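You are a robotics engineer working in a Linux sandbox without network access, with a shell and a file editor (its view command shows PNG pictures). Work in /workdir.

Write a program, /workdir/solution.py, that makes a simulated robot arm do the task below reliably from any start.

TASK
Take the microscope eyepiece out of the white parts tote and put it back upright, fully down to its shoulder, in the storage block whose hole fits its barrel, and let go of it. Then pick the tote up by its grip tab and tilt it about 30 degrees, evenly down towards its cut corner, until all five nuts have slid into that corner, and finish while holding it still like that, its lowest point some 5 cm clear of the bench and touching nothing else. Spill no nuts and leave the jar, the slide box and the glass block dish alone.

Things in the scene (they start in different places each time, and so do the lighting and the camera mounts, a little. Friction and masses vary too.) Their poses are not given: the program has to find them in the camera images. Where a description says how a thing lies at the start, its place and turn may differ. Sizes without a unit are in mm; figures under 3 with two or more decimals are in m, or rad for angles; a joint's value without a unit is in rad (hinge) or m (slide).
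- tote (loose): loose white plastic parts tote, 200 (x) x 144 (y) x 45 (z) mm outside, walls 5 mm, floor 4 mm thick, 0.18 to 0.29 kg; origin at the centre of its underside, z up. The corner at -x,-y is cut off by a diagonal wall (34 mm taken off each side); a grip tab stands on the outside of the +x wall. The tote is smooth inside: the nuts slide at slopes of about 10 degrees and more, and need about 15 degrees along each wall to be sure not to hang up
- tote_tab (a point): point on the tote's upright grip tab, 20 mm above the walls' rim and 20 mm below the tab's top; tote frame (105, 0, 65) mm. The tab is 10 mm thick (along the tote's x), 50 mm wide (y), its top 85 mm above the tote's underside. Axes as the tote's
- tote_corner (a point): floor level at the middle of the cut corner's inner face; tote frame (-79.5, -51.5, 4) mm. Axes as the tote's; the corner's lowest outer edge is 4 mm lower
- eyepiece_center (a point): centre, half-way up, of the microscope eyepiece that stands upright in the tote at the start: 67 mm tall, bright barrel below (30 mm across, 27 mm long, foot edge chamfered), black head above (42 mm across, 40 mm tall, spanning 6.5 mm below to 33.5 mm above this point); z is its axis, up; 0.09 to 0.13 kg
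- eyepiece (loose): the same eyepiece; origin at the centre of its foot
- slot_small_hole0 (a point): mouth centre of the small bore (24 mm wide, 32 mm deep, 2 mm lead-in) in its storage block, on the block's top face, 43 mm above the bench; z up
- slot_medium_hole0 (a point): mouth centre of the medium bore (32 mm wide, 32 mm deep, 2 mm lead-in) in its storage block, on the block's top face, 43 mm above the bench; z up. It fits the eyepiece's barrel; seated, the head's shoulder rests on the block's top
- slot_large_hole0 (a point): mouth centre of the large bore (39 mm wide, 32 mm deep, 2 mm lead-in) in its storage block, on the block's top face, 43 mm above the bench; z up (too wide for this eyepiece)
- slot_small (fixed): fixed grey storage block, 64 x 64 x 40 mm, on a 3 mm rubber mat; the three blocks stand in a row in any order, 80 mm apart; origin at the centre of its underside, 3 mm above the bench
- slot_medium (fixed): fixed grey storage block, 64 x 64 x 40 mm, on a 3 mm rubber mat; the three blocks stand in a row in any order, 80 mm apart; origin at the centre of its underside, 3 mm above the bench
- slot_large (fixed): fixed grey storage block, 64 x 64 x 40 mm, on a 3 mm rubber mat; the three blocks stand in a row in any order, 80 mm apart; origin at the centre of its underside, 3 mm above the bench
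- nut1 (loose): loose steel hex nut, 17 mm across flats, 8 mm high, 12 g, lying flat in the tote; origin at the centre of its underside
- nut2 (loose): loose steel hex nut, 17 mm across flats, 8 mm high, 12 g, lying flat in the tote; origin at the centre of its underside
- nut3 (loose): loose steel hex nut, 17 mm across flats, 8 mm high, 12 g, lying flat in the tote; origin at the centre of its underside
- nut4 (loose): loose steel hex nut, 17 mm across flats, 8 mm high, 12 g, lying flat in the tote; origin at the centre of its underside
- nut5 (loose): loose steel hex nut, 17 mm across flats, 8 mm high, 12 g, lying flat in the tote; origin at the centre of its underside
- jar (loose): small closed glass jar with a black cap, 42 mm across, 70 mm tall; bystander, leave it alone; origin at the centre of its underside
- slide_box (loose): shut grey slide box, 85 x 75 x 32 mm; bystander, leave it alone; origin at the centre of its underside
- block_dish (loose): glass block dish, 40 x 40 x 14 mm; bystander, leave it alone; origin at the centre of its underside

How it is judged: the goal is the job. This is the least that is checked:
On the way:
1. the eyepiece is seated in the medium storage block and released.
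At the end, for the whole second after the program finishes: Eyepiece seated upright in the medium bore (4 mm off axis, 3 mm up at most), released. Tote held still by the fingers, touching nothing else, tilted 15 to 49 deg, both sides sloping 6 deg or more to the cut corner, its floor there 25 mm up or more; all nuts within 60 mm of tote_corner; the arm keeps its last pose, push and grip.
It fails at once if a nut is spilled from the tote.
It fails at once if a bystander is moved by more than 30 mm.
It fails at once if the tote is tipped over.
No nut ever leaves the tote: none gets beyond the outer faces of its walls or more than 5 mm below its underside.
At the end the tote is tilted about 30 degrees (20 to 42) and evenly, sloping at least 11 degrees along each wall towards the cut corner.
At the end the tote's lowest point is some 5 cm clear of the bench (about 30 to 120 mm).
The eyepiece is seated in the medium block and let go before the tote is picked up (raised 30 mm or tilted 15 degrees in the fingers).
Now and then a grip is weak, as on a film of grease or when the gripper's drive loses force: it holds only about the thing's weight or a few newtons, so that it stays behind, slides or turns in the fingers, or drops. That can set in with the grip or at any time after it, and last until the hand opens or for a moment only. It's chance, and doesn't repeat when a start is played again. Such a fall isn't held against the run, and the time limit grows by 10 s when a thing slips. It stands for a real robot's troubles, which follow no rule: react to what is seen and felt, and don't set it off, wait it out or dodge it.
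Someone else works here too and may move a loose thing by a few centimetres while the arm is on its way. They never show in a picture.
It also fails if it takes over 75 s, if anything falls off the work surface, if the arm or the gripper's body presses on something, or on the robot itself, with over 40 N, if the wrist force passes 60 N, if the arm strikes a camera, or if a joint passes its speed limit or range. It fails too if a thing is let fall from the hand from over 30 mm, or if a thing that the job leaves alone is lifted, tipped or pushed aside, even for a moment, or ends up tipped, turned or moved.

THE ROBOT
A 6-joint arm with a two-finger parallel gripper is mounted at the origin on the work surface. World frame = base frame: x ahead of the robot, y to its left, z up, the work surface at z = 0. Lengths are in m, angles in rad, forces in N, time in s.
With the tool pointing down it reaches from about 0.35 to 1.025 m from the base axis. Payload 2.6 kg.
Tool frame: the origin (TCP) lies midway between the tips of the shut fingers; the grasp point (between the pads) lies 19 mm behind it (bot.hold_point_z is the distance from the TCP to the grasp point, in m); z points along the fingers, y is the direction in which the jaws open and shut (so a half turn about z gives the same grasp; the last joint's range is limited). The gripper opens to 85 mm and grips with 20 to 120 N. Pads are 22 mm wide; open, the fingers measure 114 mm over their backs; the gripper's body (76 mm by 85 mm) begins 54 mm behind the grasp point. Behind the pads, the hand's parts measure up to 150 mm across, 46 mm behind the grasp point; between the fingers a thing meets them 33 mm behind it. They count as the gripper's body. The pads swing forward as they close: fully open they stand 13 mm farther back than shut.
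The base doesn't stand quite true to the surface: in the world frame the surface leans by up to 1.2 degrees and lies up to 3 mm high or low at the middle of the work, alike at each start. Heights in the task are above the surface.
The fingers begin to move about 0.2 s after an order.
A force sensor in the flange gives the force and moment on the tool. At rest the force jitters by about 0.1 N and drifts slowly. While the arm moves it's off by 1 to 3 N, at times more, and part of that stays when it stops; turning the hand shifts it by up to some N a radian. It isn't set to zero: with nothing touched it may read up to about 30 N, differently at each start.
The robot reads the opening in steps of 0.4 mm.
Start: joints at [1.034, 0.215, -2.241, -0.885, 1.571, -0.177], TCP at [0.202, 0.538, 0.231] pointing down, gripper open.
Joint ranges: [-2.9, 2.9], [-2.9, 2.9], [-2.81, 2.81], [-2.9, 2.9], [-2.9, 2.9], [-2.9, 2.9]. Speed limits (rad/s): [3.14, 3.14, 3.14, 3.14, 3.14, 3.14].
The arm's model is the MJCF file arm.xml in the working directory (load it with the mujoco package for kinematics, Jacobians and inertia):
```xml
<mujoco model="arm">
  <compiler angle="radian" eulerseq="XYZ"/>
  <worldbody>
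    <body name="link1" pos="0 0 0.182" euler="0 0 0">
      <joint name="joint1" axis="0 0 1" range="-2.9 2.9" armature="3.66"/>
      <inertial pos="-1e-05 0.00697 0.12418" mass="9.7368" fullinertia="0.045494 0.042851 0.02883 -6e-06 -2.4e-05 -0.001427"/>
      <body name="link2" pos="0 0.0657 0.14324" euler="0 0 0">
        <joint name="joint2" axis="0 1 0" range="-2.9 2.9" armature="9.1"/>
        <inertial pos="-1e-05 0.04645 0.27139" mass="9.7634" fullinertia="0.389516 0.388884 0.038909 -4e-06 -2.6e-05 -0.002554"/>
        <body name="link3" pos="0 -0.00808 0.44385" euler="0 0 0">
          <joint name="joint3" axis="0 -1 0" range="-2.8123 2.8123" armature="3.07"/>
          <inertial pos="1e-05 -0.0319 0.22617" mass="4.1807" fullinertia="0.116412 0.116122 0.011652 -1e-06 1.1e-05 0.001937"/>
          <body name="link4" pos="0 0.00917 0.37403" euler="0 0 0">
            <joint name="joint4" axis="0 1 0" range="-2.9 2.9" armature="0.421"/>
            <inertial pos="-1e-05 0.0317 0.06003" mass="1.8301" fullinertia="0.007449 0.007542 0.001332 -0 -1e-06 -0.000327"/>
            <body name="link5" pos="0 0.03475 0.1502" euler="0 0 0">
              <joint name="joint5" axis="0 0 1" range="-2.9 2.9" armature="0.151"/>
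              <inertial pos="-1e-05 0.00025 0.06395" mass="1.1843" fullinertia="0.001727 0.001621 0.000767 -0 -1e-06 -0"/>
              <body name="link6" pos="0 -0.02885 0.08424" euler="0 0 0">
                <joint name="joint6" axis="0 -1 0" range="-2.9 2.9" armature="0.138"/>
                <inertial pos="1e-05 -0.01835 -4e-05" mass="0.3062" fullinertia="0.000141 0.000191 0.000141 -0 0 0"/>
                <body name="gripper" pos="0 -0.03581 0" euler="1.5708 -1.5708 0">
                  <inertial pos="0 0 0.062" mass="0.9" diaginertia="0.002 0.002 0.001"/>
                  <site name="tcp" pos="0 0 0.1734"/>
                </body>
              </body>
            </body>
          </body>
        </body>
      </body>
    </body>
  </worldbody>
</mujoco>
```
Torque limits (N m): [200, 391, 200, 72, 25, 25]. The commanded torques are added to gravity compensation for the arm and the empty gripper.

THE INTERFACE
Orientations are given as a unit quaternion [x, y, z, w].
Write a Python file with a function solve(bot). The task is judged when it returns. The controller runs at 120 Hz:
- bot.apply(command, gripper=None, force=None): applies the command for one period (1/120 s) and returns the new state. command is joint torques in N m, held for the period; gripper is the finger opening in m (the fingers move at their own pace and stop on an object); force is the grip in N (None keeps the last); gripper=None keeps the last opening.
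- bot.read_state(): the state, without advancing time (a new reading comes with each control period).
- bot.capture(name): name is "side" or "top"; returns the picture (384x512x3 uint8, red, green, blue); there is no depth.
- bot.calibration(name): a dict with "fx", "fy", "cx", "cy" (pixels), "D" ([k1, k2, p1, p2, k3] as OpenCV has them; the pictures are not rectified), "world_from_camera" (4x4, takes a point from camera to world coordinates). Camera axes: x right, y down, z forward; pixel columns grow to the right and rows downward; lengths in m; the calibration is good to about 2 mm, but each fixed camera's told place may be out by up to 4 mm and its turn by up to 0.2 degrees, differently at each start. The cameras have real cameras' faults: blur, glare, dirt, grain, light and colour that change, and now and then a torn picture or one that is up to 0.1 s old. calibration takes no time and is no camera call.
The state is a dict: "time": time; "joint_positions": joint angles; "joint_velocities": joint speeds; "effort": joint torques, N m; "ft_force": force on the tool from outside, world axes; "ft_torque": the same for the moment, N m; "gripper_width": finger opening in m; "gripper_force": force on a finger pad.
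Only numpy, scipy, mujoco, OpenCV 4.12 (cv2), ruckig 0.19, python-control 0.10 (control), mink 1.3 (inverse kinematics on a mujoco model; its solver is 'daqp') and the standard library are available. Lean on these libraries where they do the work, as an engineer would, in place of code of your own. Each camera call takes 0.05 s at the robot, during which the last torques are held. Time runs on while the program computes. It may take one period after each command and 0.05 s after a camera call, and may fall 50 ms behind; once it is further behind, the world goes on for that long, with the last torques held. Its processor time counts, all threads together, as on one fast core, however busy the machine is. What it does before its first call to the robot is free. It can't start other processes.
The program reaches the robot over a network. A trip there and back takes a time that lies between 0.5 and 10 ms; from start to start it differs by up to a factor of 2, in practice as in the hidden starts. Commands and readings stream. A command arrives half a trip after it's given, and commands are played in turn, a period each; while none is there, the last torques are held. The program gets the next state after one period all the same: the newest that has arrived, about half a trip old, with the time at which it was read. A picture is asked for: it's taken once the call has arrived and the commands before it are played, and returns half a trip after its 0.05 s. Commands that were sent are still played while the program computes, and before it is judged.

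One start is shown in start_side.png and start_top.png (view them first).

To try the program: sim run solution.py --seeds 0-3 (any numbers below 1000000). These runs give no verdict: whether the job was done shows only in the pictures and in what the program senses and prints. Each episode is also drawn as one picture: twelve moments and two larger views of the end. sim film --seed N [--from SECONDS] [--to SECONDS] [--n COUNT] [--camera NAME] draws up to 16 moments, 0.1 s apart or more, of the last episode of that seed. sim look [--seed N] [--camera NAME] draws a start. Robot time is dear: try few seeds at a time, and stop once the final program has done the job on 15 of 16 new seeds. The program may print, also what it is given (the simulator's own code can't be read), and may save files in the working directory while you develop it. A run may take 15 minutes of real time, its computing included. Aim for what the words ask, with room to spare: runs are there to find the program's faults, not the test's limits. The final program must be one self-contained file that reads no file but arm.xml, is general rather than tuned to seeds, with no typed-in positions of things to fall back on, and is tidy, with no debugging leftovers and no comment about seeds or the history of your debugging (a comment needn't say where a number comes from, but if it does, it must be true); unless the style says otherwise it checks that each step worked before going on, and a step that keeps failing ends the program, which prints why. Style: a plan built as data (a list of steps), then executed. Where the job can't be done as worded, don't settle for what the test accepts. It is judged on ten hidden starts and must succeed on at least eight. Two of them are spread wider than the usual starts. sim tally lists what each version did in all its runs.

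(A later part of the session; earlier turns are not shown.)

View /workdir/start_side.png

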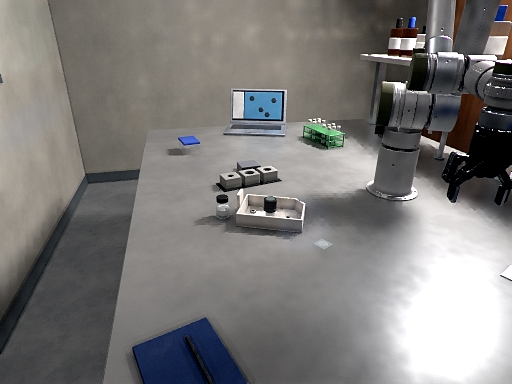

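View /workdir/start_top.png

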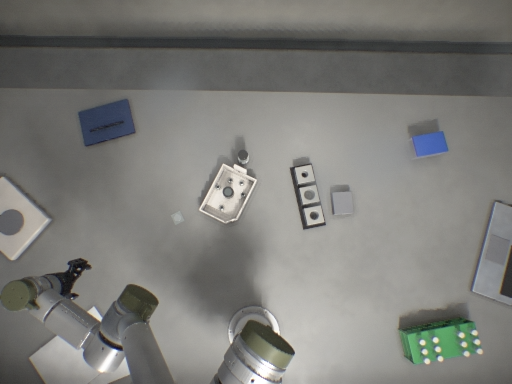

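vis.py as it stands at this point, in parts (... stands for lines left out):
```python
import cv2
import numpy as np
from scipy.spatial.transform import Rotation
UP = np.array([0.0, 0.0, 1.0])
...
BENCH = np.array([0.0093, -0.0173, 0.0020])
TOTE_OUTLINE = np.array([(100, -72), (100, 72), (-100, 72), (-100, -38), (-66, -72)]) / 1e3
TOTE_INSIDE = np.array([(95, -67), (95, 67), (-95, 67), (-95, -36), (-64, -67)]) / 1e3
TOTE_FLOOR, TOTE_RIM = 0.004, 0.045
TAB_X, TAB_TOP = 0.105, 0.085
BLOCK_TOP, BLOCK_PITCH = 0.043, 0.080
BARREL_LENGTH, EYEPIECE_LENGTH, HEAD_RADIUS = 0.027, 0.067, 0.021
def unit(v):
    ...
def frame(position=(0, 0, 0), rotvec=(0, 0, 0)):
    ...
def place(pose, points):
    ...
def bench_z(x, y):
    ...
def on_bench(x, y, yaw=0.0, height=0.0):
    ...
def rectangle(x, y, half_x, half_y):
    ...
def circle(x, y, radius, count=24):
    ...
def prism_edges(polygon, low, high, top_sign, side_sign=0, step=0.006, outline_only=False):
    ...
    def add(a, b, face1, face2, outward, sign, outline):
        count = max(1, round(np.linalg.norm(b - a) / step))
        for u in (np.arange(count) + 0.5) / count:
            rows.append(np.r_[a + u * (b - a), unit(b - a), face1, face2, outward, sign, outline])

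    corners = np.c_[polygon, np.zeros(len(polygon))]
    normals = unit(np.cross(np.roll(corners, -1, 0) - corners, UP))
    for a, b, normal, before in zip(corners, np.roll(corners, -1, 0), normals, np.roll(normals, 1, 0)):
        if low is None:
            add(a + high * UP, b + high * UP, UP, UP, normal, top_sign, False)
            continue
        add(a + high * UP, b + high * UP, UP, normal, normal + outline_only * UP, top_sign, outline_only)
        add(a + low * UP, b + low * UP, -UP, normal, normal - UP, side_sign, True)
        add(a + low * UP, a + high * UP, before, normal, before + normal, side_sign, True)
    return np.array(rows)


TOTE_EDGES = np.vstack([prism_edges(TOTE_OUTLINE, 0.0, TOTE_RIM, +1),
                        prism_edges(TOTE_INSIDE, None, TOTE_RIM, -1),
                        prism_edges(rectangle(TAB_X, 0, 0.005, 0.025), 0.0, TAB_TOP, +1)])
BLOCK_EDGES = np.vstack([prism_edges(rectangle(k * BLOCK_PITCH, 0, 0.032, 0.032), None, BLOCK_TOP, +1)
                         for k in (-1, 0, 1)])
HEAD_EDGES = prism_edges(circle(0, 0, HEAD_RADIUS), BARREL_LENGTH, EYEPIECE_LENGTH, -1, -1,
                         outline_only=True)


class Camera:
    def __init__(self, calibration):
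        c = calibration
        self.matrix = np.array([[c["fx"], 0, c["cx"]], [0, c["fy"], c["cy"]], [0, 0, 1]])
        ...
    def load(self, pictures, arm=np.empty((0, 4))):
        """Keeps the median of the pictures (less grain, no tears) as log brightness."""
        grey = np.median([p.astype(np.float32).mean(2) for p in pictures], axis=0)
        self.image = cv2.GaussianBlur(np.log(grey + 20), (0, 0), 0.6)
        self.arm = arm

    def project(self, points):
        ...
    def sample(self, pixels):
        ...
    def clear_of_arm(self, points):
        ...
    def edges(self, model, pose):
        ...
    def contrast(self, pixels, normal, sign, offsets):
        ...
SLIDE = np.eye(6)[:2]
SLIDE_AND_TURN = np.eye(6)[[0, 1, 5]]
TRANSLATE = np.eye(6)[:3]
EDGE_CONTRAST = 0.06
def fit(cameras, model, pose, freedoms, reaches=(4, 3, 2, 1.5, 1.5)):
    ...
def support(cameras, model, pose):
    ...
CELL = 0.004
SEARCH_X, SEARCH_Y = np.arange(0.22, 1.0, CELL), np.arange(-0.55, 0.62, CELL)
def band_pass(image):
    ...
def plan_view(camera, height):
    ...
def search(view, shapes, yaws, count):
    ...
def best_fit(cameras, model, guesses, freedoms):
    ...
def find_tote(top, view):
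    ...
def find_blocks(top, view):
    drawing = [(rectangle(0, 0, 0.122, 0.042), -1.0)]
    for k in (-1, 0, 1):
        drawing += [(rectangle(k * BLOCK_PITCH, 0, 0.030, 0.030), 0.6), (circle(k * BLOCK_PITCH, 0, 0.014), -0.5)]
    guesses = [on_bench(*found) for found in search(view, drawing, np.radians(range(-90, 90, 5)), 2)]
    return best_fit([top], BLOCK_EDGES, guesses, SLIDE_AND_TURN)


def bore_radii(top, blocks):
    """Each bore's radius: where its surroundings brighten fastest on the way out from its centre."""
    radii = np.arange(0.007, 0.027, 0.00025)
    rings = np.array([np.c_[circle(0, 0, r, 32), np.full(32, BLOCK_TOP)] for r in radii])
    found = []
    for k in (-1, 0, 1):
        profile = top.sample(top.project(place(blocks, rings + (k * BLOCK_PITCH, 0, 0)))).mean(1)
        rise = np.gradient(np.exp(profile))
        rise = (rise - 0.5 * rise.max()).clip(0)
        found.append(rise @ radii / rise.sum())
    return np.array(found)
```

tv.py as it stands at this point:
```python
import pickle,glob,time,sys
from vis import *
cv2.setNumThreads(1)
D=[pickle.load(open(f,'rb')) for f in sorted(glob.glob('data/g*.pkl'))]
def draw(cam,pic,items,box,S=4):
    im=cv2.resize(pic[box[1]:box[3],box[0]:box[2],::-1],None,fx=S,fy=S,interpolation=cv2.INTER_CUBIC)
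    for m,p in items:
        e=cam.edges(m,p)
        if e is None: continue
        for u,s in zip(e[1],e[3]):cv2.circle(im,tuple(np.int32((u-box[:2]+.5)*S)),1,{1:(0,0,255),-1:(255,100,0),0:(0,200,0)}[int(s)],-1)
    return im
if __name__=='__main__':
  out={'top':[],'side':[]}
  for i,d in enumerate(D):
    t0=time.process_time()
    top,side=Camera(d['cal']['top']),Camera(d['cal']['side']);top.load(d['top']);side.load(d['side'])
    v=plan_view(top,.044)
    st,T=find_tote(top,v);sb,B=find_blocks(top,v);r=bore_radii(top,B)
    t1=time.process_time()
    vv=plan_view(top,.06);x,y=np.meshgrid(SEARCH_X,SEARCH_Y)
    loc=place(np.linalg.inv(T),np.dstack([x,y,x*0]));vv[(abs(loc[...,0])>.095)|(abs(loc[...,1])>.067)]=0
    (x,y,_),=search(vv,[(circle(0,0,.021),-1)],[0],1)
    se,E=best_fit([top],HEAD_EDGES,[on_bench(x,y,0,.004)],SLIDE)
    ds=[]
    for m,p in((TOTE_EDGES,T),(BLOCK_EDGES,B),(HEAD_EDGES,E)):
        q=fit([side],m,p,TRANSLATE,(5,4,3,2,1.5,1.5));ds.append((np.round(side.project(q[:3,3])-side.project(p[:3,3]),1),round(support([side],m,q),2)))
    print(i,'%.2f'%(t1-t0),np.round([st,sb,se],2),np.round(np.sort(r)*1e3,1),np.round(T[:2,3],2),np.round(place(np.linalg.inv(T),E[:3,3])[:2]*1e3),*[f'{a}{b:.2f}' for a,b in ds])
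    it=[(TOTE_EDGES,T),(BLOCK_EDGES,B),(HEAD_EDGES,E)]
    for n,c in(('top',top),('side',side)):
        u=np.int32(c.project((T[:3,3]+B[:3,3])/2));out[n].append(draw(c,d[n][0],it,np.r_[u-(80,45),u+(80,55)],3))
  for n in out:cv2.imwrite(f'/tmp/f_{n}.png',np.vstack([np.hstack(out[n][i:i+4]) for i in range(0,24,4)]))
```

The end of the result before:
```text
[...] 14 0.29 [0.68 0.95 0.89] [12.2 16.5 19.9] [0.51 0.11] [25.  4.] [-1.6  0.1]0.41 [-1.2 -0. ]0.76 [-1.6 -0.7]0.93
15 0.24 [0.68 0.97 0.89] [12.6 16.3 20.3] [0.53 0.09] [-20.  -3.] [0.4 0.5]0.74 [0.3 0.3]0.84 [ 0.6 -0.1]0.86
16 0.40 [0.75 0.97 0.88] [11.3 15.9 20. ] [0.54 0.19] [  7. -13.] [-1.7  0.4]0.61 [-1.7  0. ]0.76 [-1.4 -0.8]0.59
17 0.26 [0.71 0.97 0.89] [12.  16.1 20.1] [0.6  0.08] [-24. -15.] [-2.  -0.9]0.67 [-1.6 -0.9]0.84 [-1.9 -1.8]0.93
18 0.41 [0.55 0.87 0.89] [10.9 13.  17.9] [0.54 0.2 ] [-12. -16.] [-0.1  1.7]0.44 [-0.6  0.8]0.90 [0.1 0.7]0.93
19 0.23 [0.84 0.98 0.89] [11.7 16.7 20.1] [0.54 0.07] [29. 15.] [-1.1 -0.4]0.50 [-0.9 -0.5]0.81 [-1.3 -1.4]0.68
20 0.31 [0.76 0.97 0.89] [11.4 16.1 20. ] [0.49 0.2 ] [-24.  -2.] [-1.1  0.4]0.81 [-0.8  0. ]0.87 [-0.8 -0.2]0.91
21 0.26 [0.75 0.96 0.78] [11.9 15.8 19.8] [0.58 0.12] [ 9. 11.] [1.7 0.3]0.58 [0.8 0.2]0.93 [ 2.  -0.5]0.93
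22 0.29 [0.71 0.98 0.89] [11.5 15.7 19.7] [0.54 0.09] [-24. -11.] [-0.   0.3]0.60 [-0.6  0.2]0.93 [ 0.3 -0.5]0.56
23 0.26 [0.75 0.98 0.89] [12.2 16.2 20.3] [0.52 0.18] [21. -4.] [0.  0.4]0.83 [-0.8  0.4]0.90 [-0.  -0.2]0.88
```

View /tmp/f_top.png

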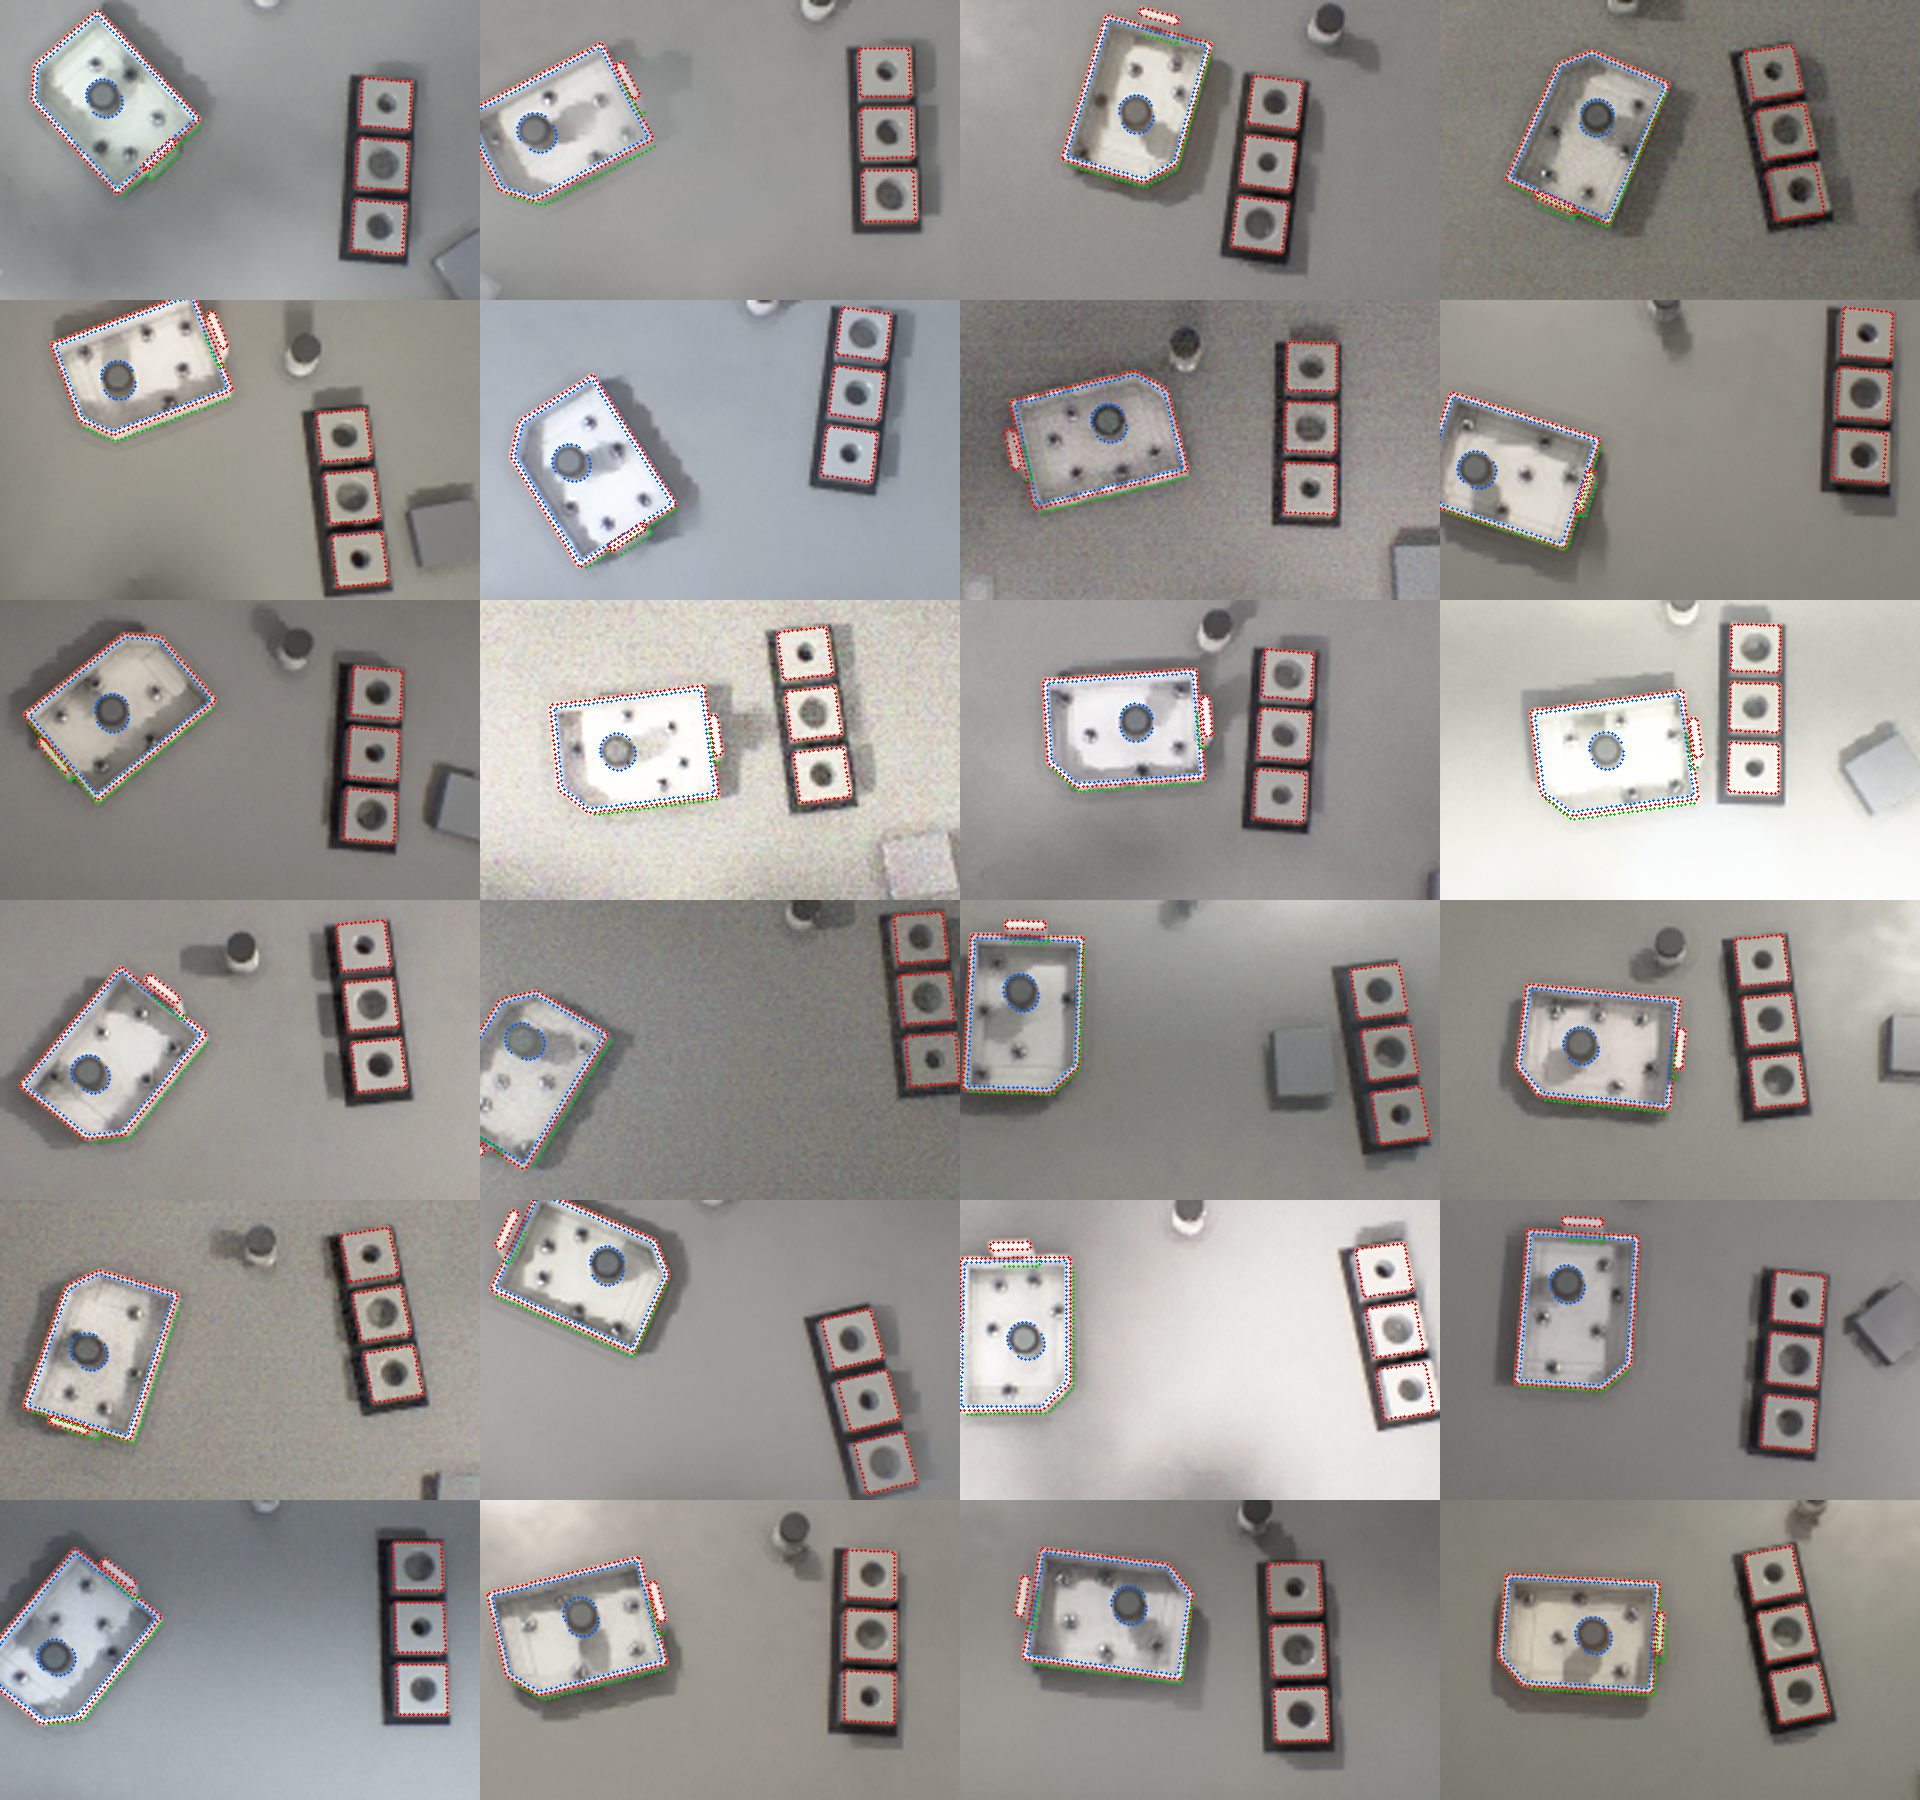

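```bash
cd /workdir; cat > t2.py <<'E'
from tv import *
o=[];o2=[];o3=[]
for i in (3,7,18,1):
    d=D[i];top,side=Camera(d['cal']['top']),Camera(d['cal']['side']);top.load(d['top']);side.load(d['side'])
    v=plan_view(top,.044);sb,B=find_blocks(top,v);st,T=find_tote(top,v)
    u=np.int32(top.project(B[:3,3]));o.append(draw(top,np.uint8(np.median(d['top'],0)),[(BLOCK_EDGES,B)],np.r_[u-(24,40),u+(24,40)],10))
    vv=plan_view(top,.06);x,y=np.meshgrid(SEARCH_X,SEARCH_Y)
    loc=place(np.linalg.inv(T),np.dstack([x,y,x*0]));vv[(abs(loc[...,0])>.095)|(abs(loc[...,1])>.067)]=0
    (x,y,_),=search(vv,[(circle(0,0,.021),-1)],[0],1)
    se,E=best_fit([top],HEAD_EDGES,[on_bench(x,y,0,.004)],SLIDE)
    u=np.int32(top.project(E[:3,3]+.05*UP));o3.append(draw(top,np.uint8(np.median(d['top'],0)),[(HEAD_EDGES,E)],np.r_[u-(12,10),u+(12,10)],20))
    q=fit([side],HEAD_EDGES,E,TRANSLATE)
    u=np.int32(side.project(E[:3,3]+.04*UP));o2.append(draw(side,np.uint8(np.median(d['side'],0)),[(HEAD_EDGES,q)],np.r_[u-(15,15),u+(15,15)],16))
cv2.imwrite('/tmp/c.png',np.vstack([np.hstack(o),np.hstack(o2),np.hstack(o3)]))
E
python t2.py
```

View /tmp/c.png

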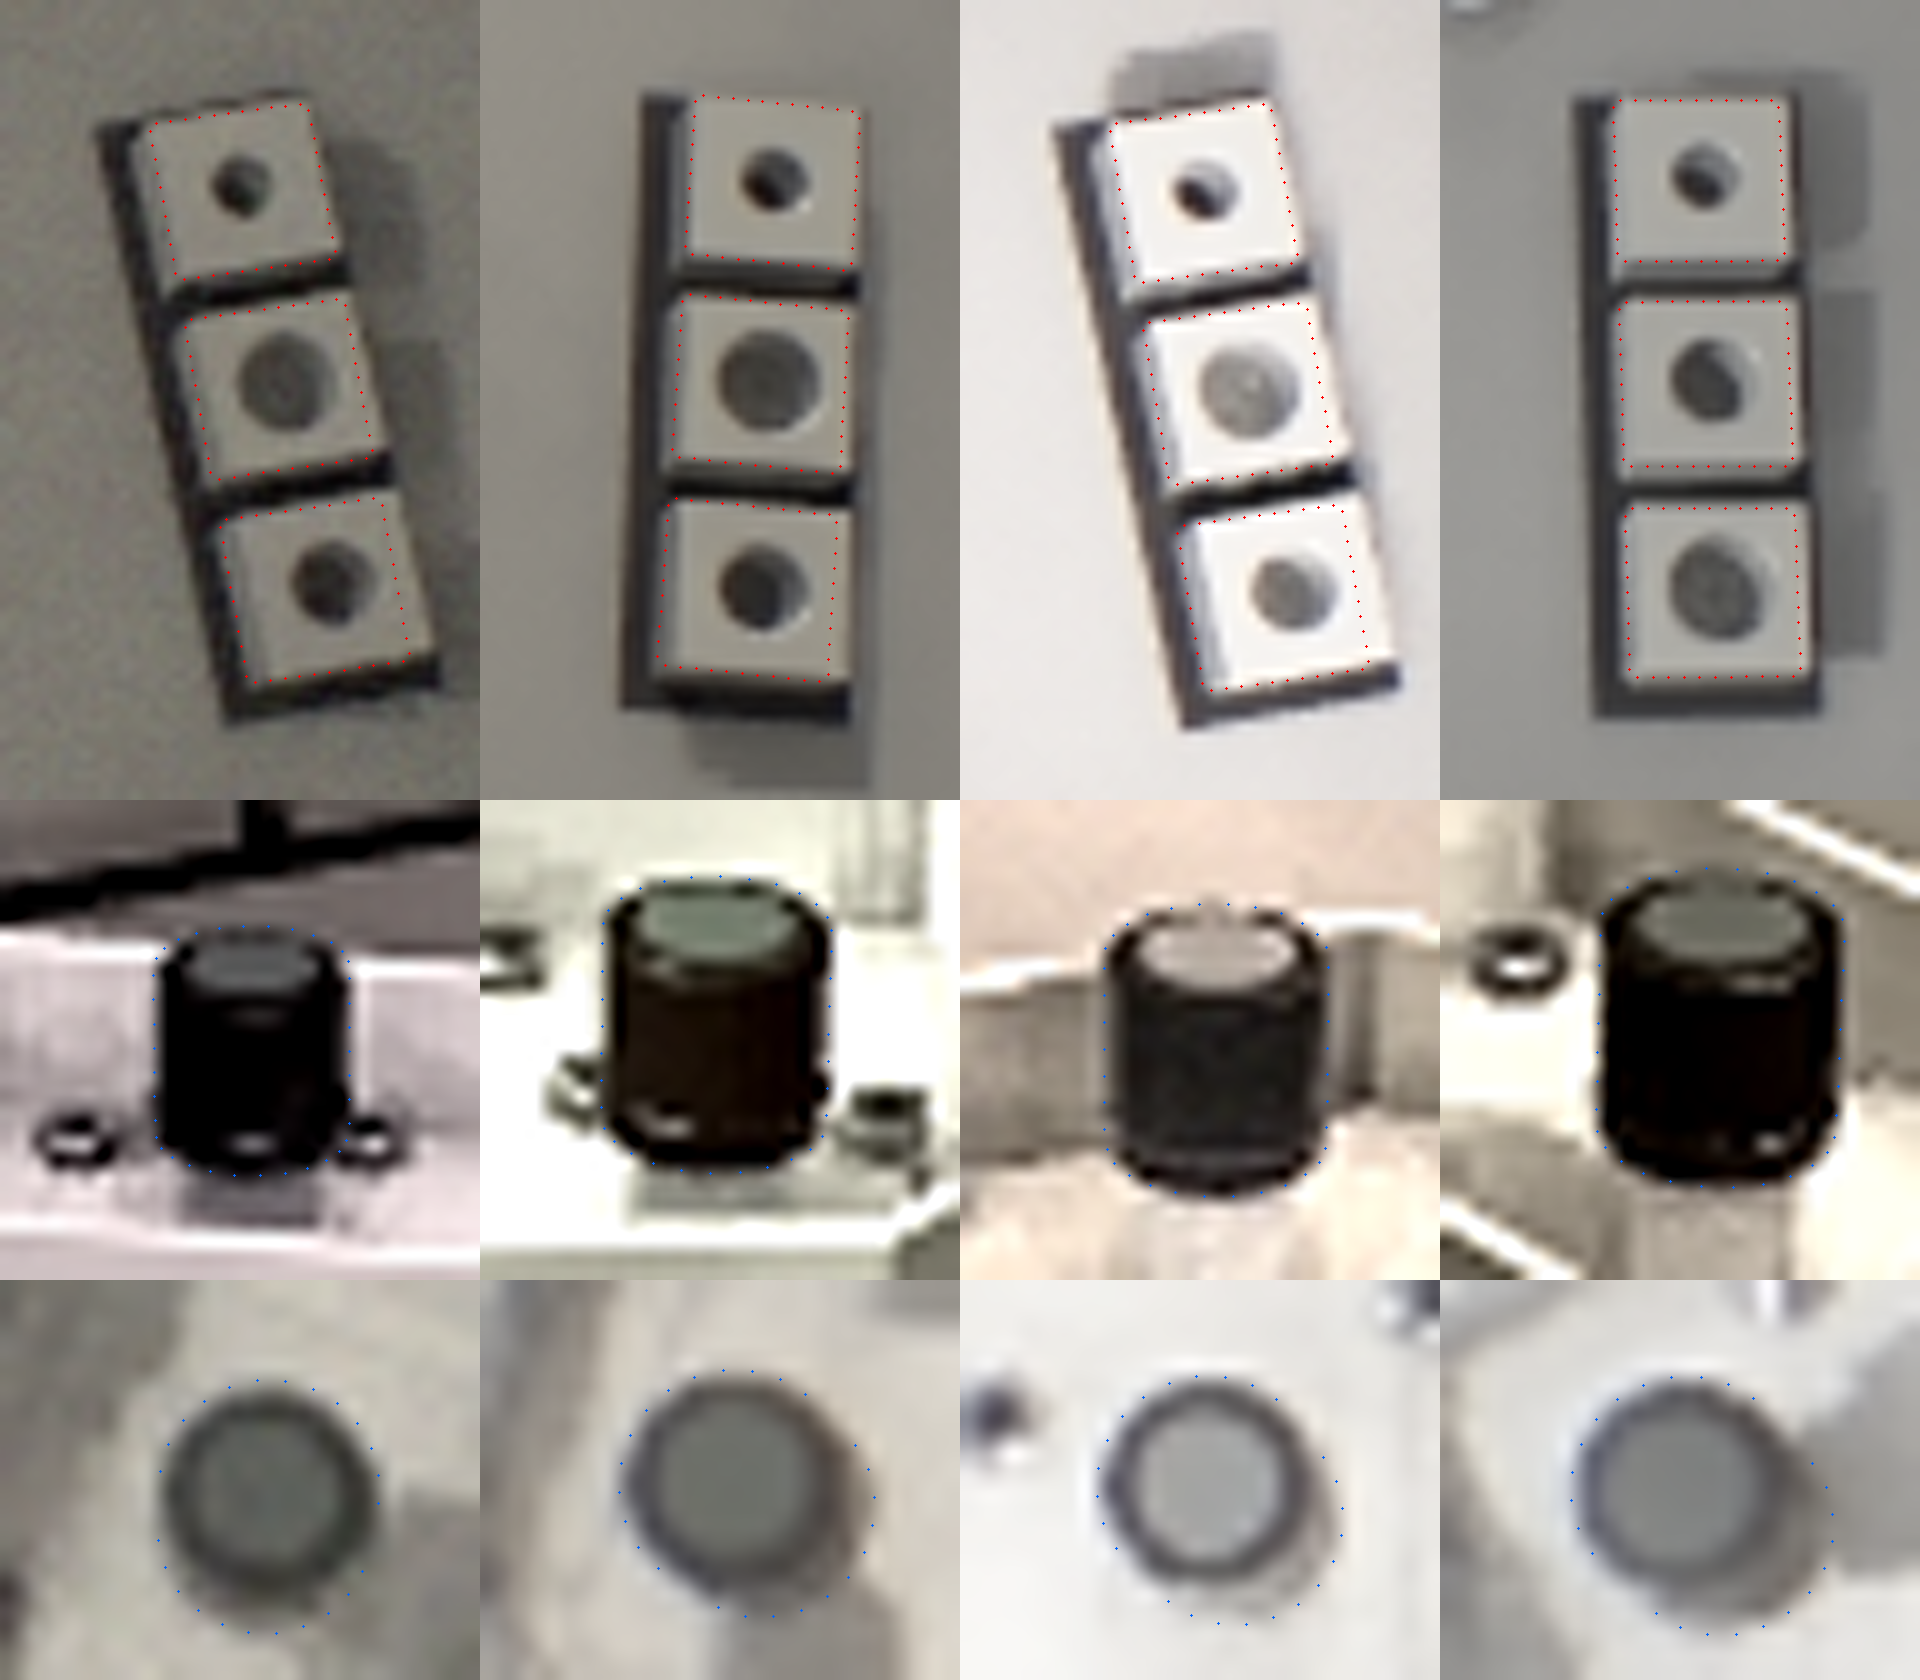

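```bash
cd /workdir; python - <<'E'
s=open('vis.py').read()
s=s.replace('''as log brightness."""''','''as brightness over its surroundings'."""''')
s=s.replace('''        self.image = cv2.GaussianBlur(np.log(grey + 20), (0, 0), 0.6)
''','''        self.image = cv2.GaussianBlur(grey, (0, 0), 0.6) / (cv2.blur(grey, (41, 41)) + 20)
''')
s=s.replace('''HEAD_EDGES = prism_edges(circle(0, 0, HEAD_RADIUS), BARREL_LENGTH, EYEPIECE_LENGTH, -1, -1,
                         outline_only=True)''','''HEAD_EDGES = prism_edges(circle(0, 0, 0.020), BARREL_LENGTH, 0.065, -1, -1, outline_only=True)
LENS_RING_EDGES = prism_edges(circle(0, 0, 0.0195), None, 0.065, -1)''')
s=s.replace('np.gradient(np.exp(profile))','np.gradient(profile)')
s=s.replace('''def bore_radii''','''def refine(top,blocks):
    r=bore_radii(top,blocks);rank=np.argsort(np.argsort(r))
    model=np.vstack([BLOCK_EDGES]+[prism_edges(circle((k-1)*BLOCK_PITCH,0,[.0125,.0165,.020][rank[k]]),None,BLOCK_TOP,-1) for k in range(3)])
    return fit([top],model,blocks,SLIDE_AND_TURN,(2,1.5,1.5)),model


def bore_radii''')
open('vis.py','w').write(s)
s=open('tv.py').read()
s=s.replace("sb,B=find_blocks(top,v);r=","sb,B0=find_blocks(top,v);B,BM=refine(top,B0);print(np.round((B-B0)[:2,3]*1e3,1),end=' ');r=").replace("best_fit([top],HEAD_EDGES","best_fit([top],LENS_RING_EDGES").replace("(BLOCK_EDGES,B)","(BM,B)")
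open('tv.py','w').write(s)
E
python tv.py
```

View /tmp/f_top.png

```text
[ 0.  -0.3] 0 1.28 [0.83 0.98 0.85] [11.8 15.8 19.6] [0.58 0.17] [-2. -1.] [-1.9 -0.1]0.61 [-1.1 -0.2]0.98 [-1.7 -0.6]0.84
[ 0.4 -0.9] 1 0.36 [0.79 0.98 0.84] [11.6 15.  18.4] [0.58 0.22] [-25.   3.] [1.3 0.6]0.71 [0.8 0.5]0.97 [ 1.4 -0.1]0.92
[0.1 0.2] 2 0.33 [0.77 0.98 0.84] [11.8 15.7 19.4] [0.61 0.09] [-19.  -5.] [ 0.5 -0.1]0.34 [ 0.5 -0.2]0.97 [ 0.7 -0.4]0.77
[ 0.5 -1. ] 3 0.25 [0.85 0.92 0.89] [11.6 13.2 18.4] [0.55 0.02] [-17.   4.] [-0.3  1.6]0.47 [-0.4  1.1]0.97 [-0.4  1.2]0.92
[-0.1 -0.2] 4 0.29 [0.66 0.98 0.86] [10.8 15.8 19.7] [0.64 0.04] [-35.  -8.] [-1.4  1.5]0.82 [-1.5  1.1]0.97 [-1.7  1.1]0.92
[ 0.2 -0. ] 5 0.26 [0.75 0.98 0.86] [11.1 15.4 19.7] [0.49 0.21] [-15. -11.] [-1.5  0.5]0.09 [-0.5  0.6]0.77 [-0.7 -0. ]0.92
[-0.1 -0.1] 6 0.28 [0.58 0.98 0.89] [11.5 15.7 19.5] [0.6  0.13] [-17. -12.] [-0.4  0.8]0.77 [0.3 0.3]0.94 [-0.1  0.2]0.92
[ 0.3 -0.7] 7 0.29 [0.82 0.97 0.87] [11.9 15.6 19.4] [0.46 0.17] [-33. -13.] [-0.8  0.6]0.68 [-0.9  0.2]0.95 [-0.9  0.3]0.92
[ 0.2 -0.5] 8 0.27 [0.77 0.98 0.88] [11.2 15.7 19.4] [0.58 0.07] [14.  0.] [ 0.3 -0.6]0.78 [ 0.3 -0.7]0.93 [ 0.3 -0.9]0.92
[ 0.1 -0.3] 9 0.27 [0.61 0.98 0.89] [10.6 14.9 18.9] [0.48 0.09] [-19.  -3.] [0.5 1.9]0.78 [-0.   1.7]0.87 [0.2 1.6]0.92
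[-0.1 -0.5] 10 0.27 [0.75 0.98 0.89] [11.8 15.6 19.5] [0.58 0.03] [17.  4.] [0.3 1.4]0.73 [0.  0.9]0.77 [-0.1  1.1]0.92
[ 0.  -0.3] 11 0.28 [0.5  0.97 0.89] [10.8 15.5 18.9] [0.53 0.06] [-8.  2.] [-2.5 -0.1]0.78 [-2.4 -0. ]0.89 [-2.9 -0.3]0.85
[ 0.  -0.5] 12 0.27 [0.72 0.97 0.82] [11.5 15.3 19.5] [0.56 0.21] [-33.   8.] [-0.6 -0.2]0.78 [-1.  -0.2]0.91 [-0.2 -0.5]0.80
[ 0.2 -0.7] 13 0.28 [0.73 0.97 0.49] [11.8 16.  19.7] [0.46 0.28] [-37.  -6.] [ 1.  -0.7]0.76 [ 0.8 -0.3]0.96 [0.3 0.3]0.92
[ 0.1 -0.2] 14 0.28 [0.73 0.96 0.84] [12.  16.2 19.7] [0.51 0.11] [24.  3.] [-1.5  0. ]0.43 [-1.2 -0.1]0.88 [-1.6 -0.4]0.92
[ 0.1 -0.3] 15 0.39 [0.72 0.97 0.86] [12.3 16.1 19.9] [0.53 0.09] [-20.  -4.] [0.4 0.4]0.78 [0.4 0.3]0.92 [0.5 0.3]0.77
[ 0.2 -0.4] 16 0.32 [0.81 0.97 0.8 ] [11.4 15.7 19.7] [0.54 0.19] [  8. -13.] [-1.7  0.3]0.72 [-1.5 -0. ]0.90 [-1.6 -0.4]0.49
[-0. -0.] 17 0.34 [0.77 0.97 0.88] [11.7 15.8 19.9] [0.6  0.08] [-25. -14.] [-2.1 -1. ]0.70 [-1.4 -0.9]0.93 [-2.2 -1.5]0.92
[ 0.3 -1.7] 18 0.29 [0.57 0.91 0.89] [11.4 13.9 18.8] [0.54 0.2 ] [-12. -16.] [-0.1  1.6]0.49 [-0.2  1.1]0.95 [0.2 1. ]0.92
[-0.  -0.3] 19 0.23 [0.9  0.98 0.88] [11.5 16.4 19.8] [0.54 0.07] [28. 15.] [-1.1 -0.5]0.58 [-0.9 -0.6]0.92 [-1.6 -0.6]0.32
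[ 0.  -0.3] 20 0.33 [0.84 0.98 0.89] [11.2 15.9 19.6] [0.49 0.2 ] [-24.  -2.] [-1.1  0.4]0.87 [-0.7  0.1]0.95 [-1.   0.3]0.90
[ 0.1 -0.2] 21 0.34 [0.79 0.97 0.75] [11.8 15.9 19.7] [0.58 0.12] [10.  7.] [1.7 0.3]0.66 [1.1 0.5]0.96 [1.  0.1]0.92
[ 0.3 -0.2] 22 0.39 [0.75 0.98 0.84] [11.5 15.5 19.4] [0.54 0.09] [-24. -10.] [-0.   0.3]0.70 [-0.3  0.2]0.96 [-0.2 -0.1]0.67
[ 0.3 -0.3] 23 0.45 [0.78 0.98 0.87] [12.1 15.9 19.8] [0.52 0.18] [21. -4.] [0.  0.4]0.86 [-0.5  0.4]0.95 [-0.   0.2]0.92
```

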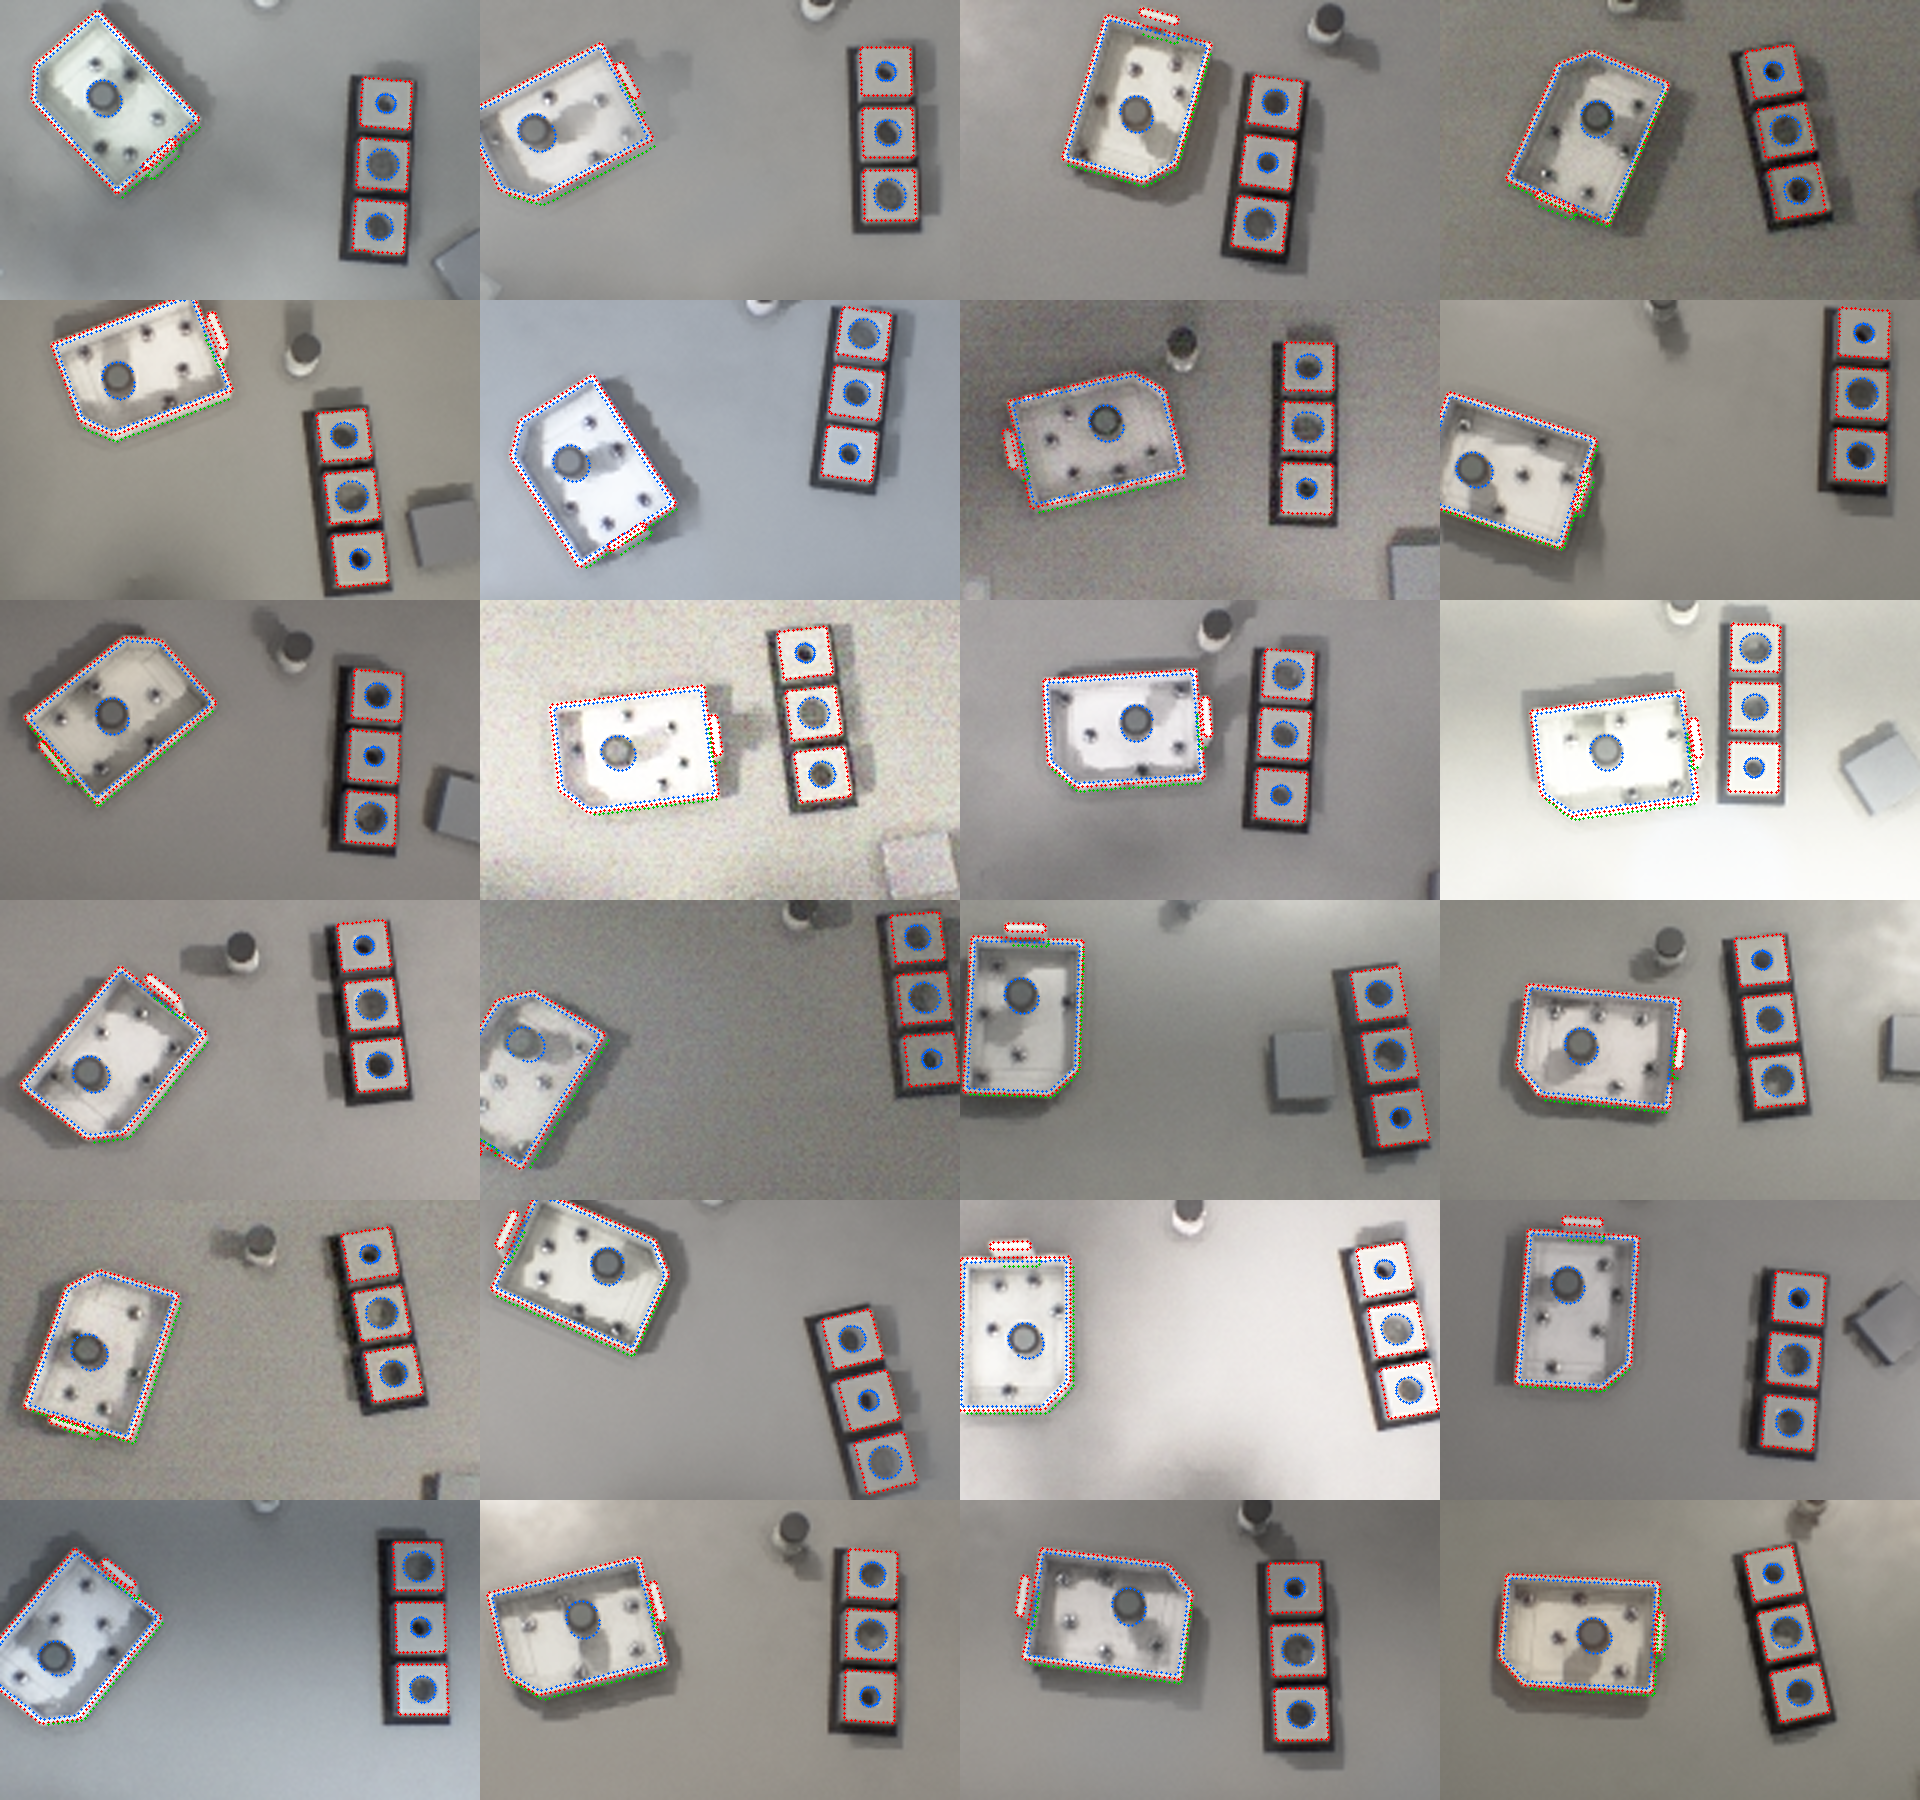

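```bash
cd /workdir; cat > nuts.py <<'E'
import mujoco,numpy as np,sys
from multiprocessing import Pool
def run(a):
    seed,mode=a;r=np.random.default_rng(seed);mu=r.uniform(.12,.2);mn=r.uniform(.15,.7)
    P=[]
    while len(P)<5:
        p=r.uniform((-.08,-.055),(.083,.055))
        if p.sum()>-.11 and all(np.linalg.norm(p-q)>.025 for q in P):P.append(p)
    v=' '.join(f'{.0098*np.cos(k*np.pi/3)} {.0098*np.sin(k*np.pi/3)} {z}' for k in range(6) for z in(-.004,.004))
    b=lambda s,p,e=0:f'<geom type="box" size="{s}" pos="{p}" euler="0 0 {e}" priority="1" friction="{mu}"/>'
    x=f'<mujoco><option timestep="0.002" cone="elliptic" impratio="10"/><asset><mesh name="n" vertex="{v}"/></asset><worldbody>'+b('.2 .2 .01','0 0 -.01')+b('.01 .1 .05','-.105 0 0')+b('.01 .1 .05','.105 0 0')+b('.1 .01 .05','0 -.077 0')+b('.1 .01 .05','0 .077 0')+b('.01 .05 .05','-.0866 -.0586 0',45)+''.join(f'<body pos="{p[0]} {p[1]} .004" euler="0 0 {r.uniform(0,60)}"><freejoint/><geom type="mesh" mesh="n" mass=".012" friction="{mn}"/></body>' for p in P)+'</worldbody></mujoco>'
    m=mujoco.MjModel.from_xml_string(x);d=mujoco.MjData(m)
    keys={0:[(0,0,45),(2.5,30,45),(4,30,45)],1:[(0,0,45),(1.2,30,45),(3,30,45)],2:[(0,0,45),(2.5,30,45),(3.3,30,20),(4.5,30,70),(5.3,30,45),(6,30,45)],3:[(0,0,45),(2.5,36,45),(3,36,45),(3.6,30,45),(4,30,45)]}[mode];K=np.array(keys,float)
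    while d.time<K[-1,0]:
        t,az=np.radians([np.interp(d.time,K[:,0],K[:,i]) for i in(1,2)])
        m.opt.gravity[:]=-9.81*np.array([np.sin(t)*np.cos(az),np.sin(t)*np.sin(az),np.cos(t)]);mujoco.mj_step(m,d,5)
    return np.linalg.norm(d.qpos.reshape(5,7)[:,:2]-(-.0795,-.0515),axis=1).max()*1e3
if __name__=='__main__':
  with Pool(4) as p:
    for mode in range(4):
        z=np.array(p.map(run,[(s,mode) for s in range(200)]));print(mode,np.percentile(z,[50,90,98,100]).round(),(z>60).mean())
E
time python nuts.py
```

```text
0 [   37.    39.    40. 20175.] 0.005
1 [37. 39. 40. 43.] 0.0
2 [3.6000e+01 3.9000e+01 4.1000e+01 5.6398e+04] 0.005
3 [37. 39. 39. 40.] 0.0

real	1m33.431s
user	5m49.882s
sys	0m0.422s
```

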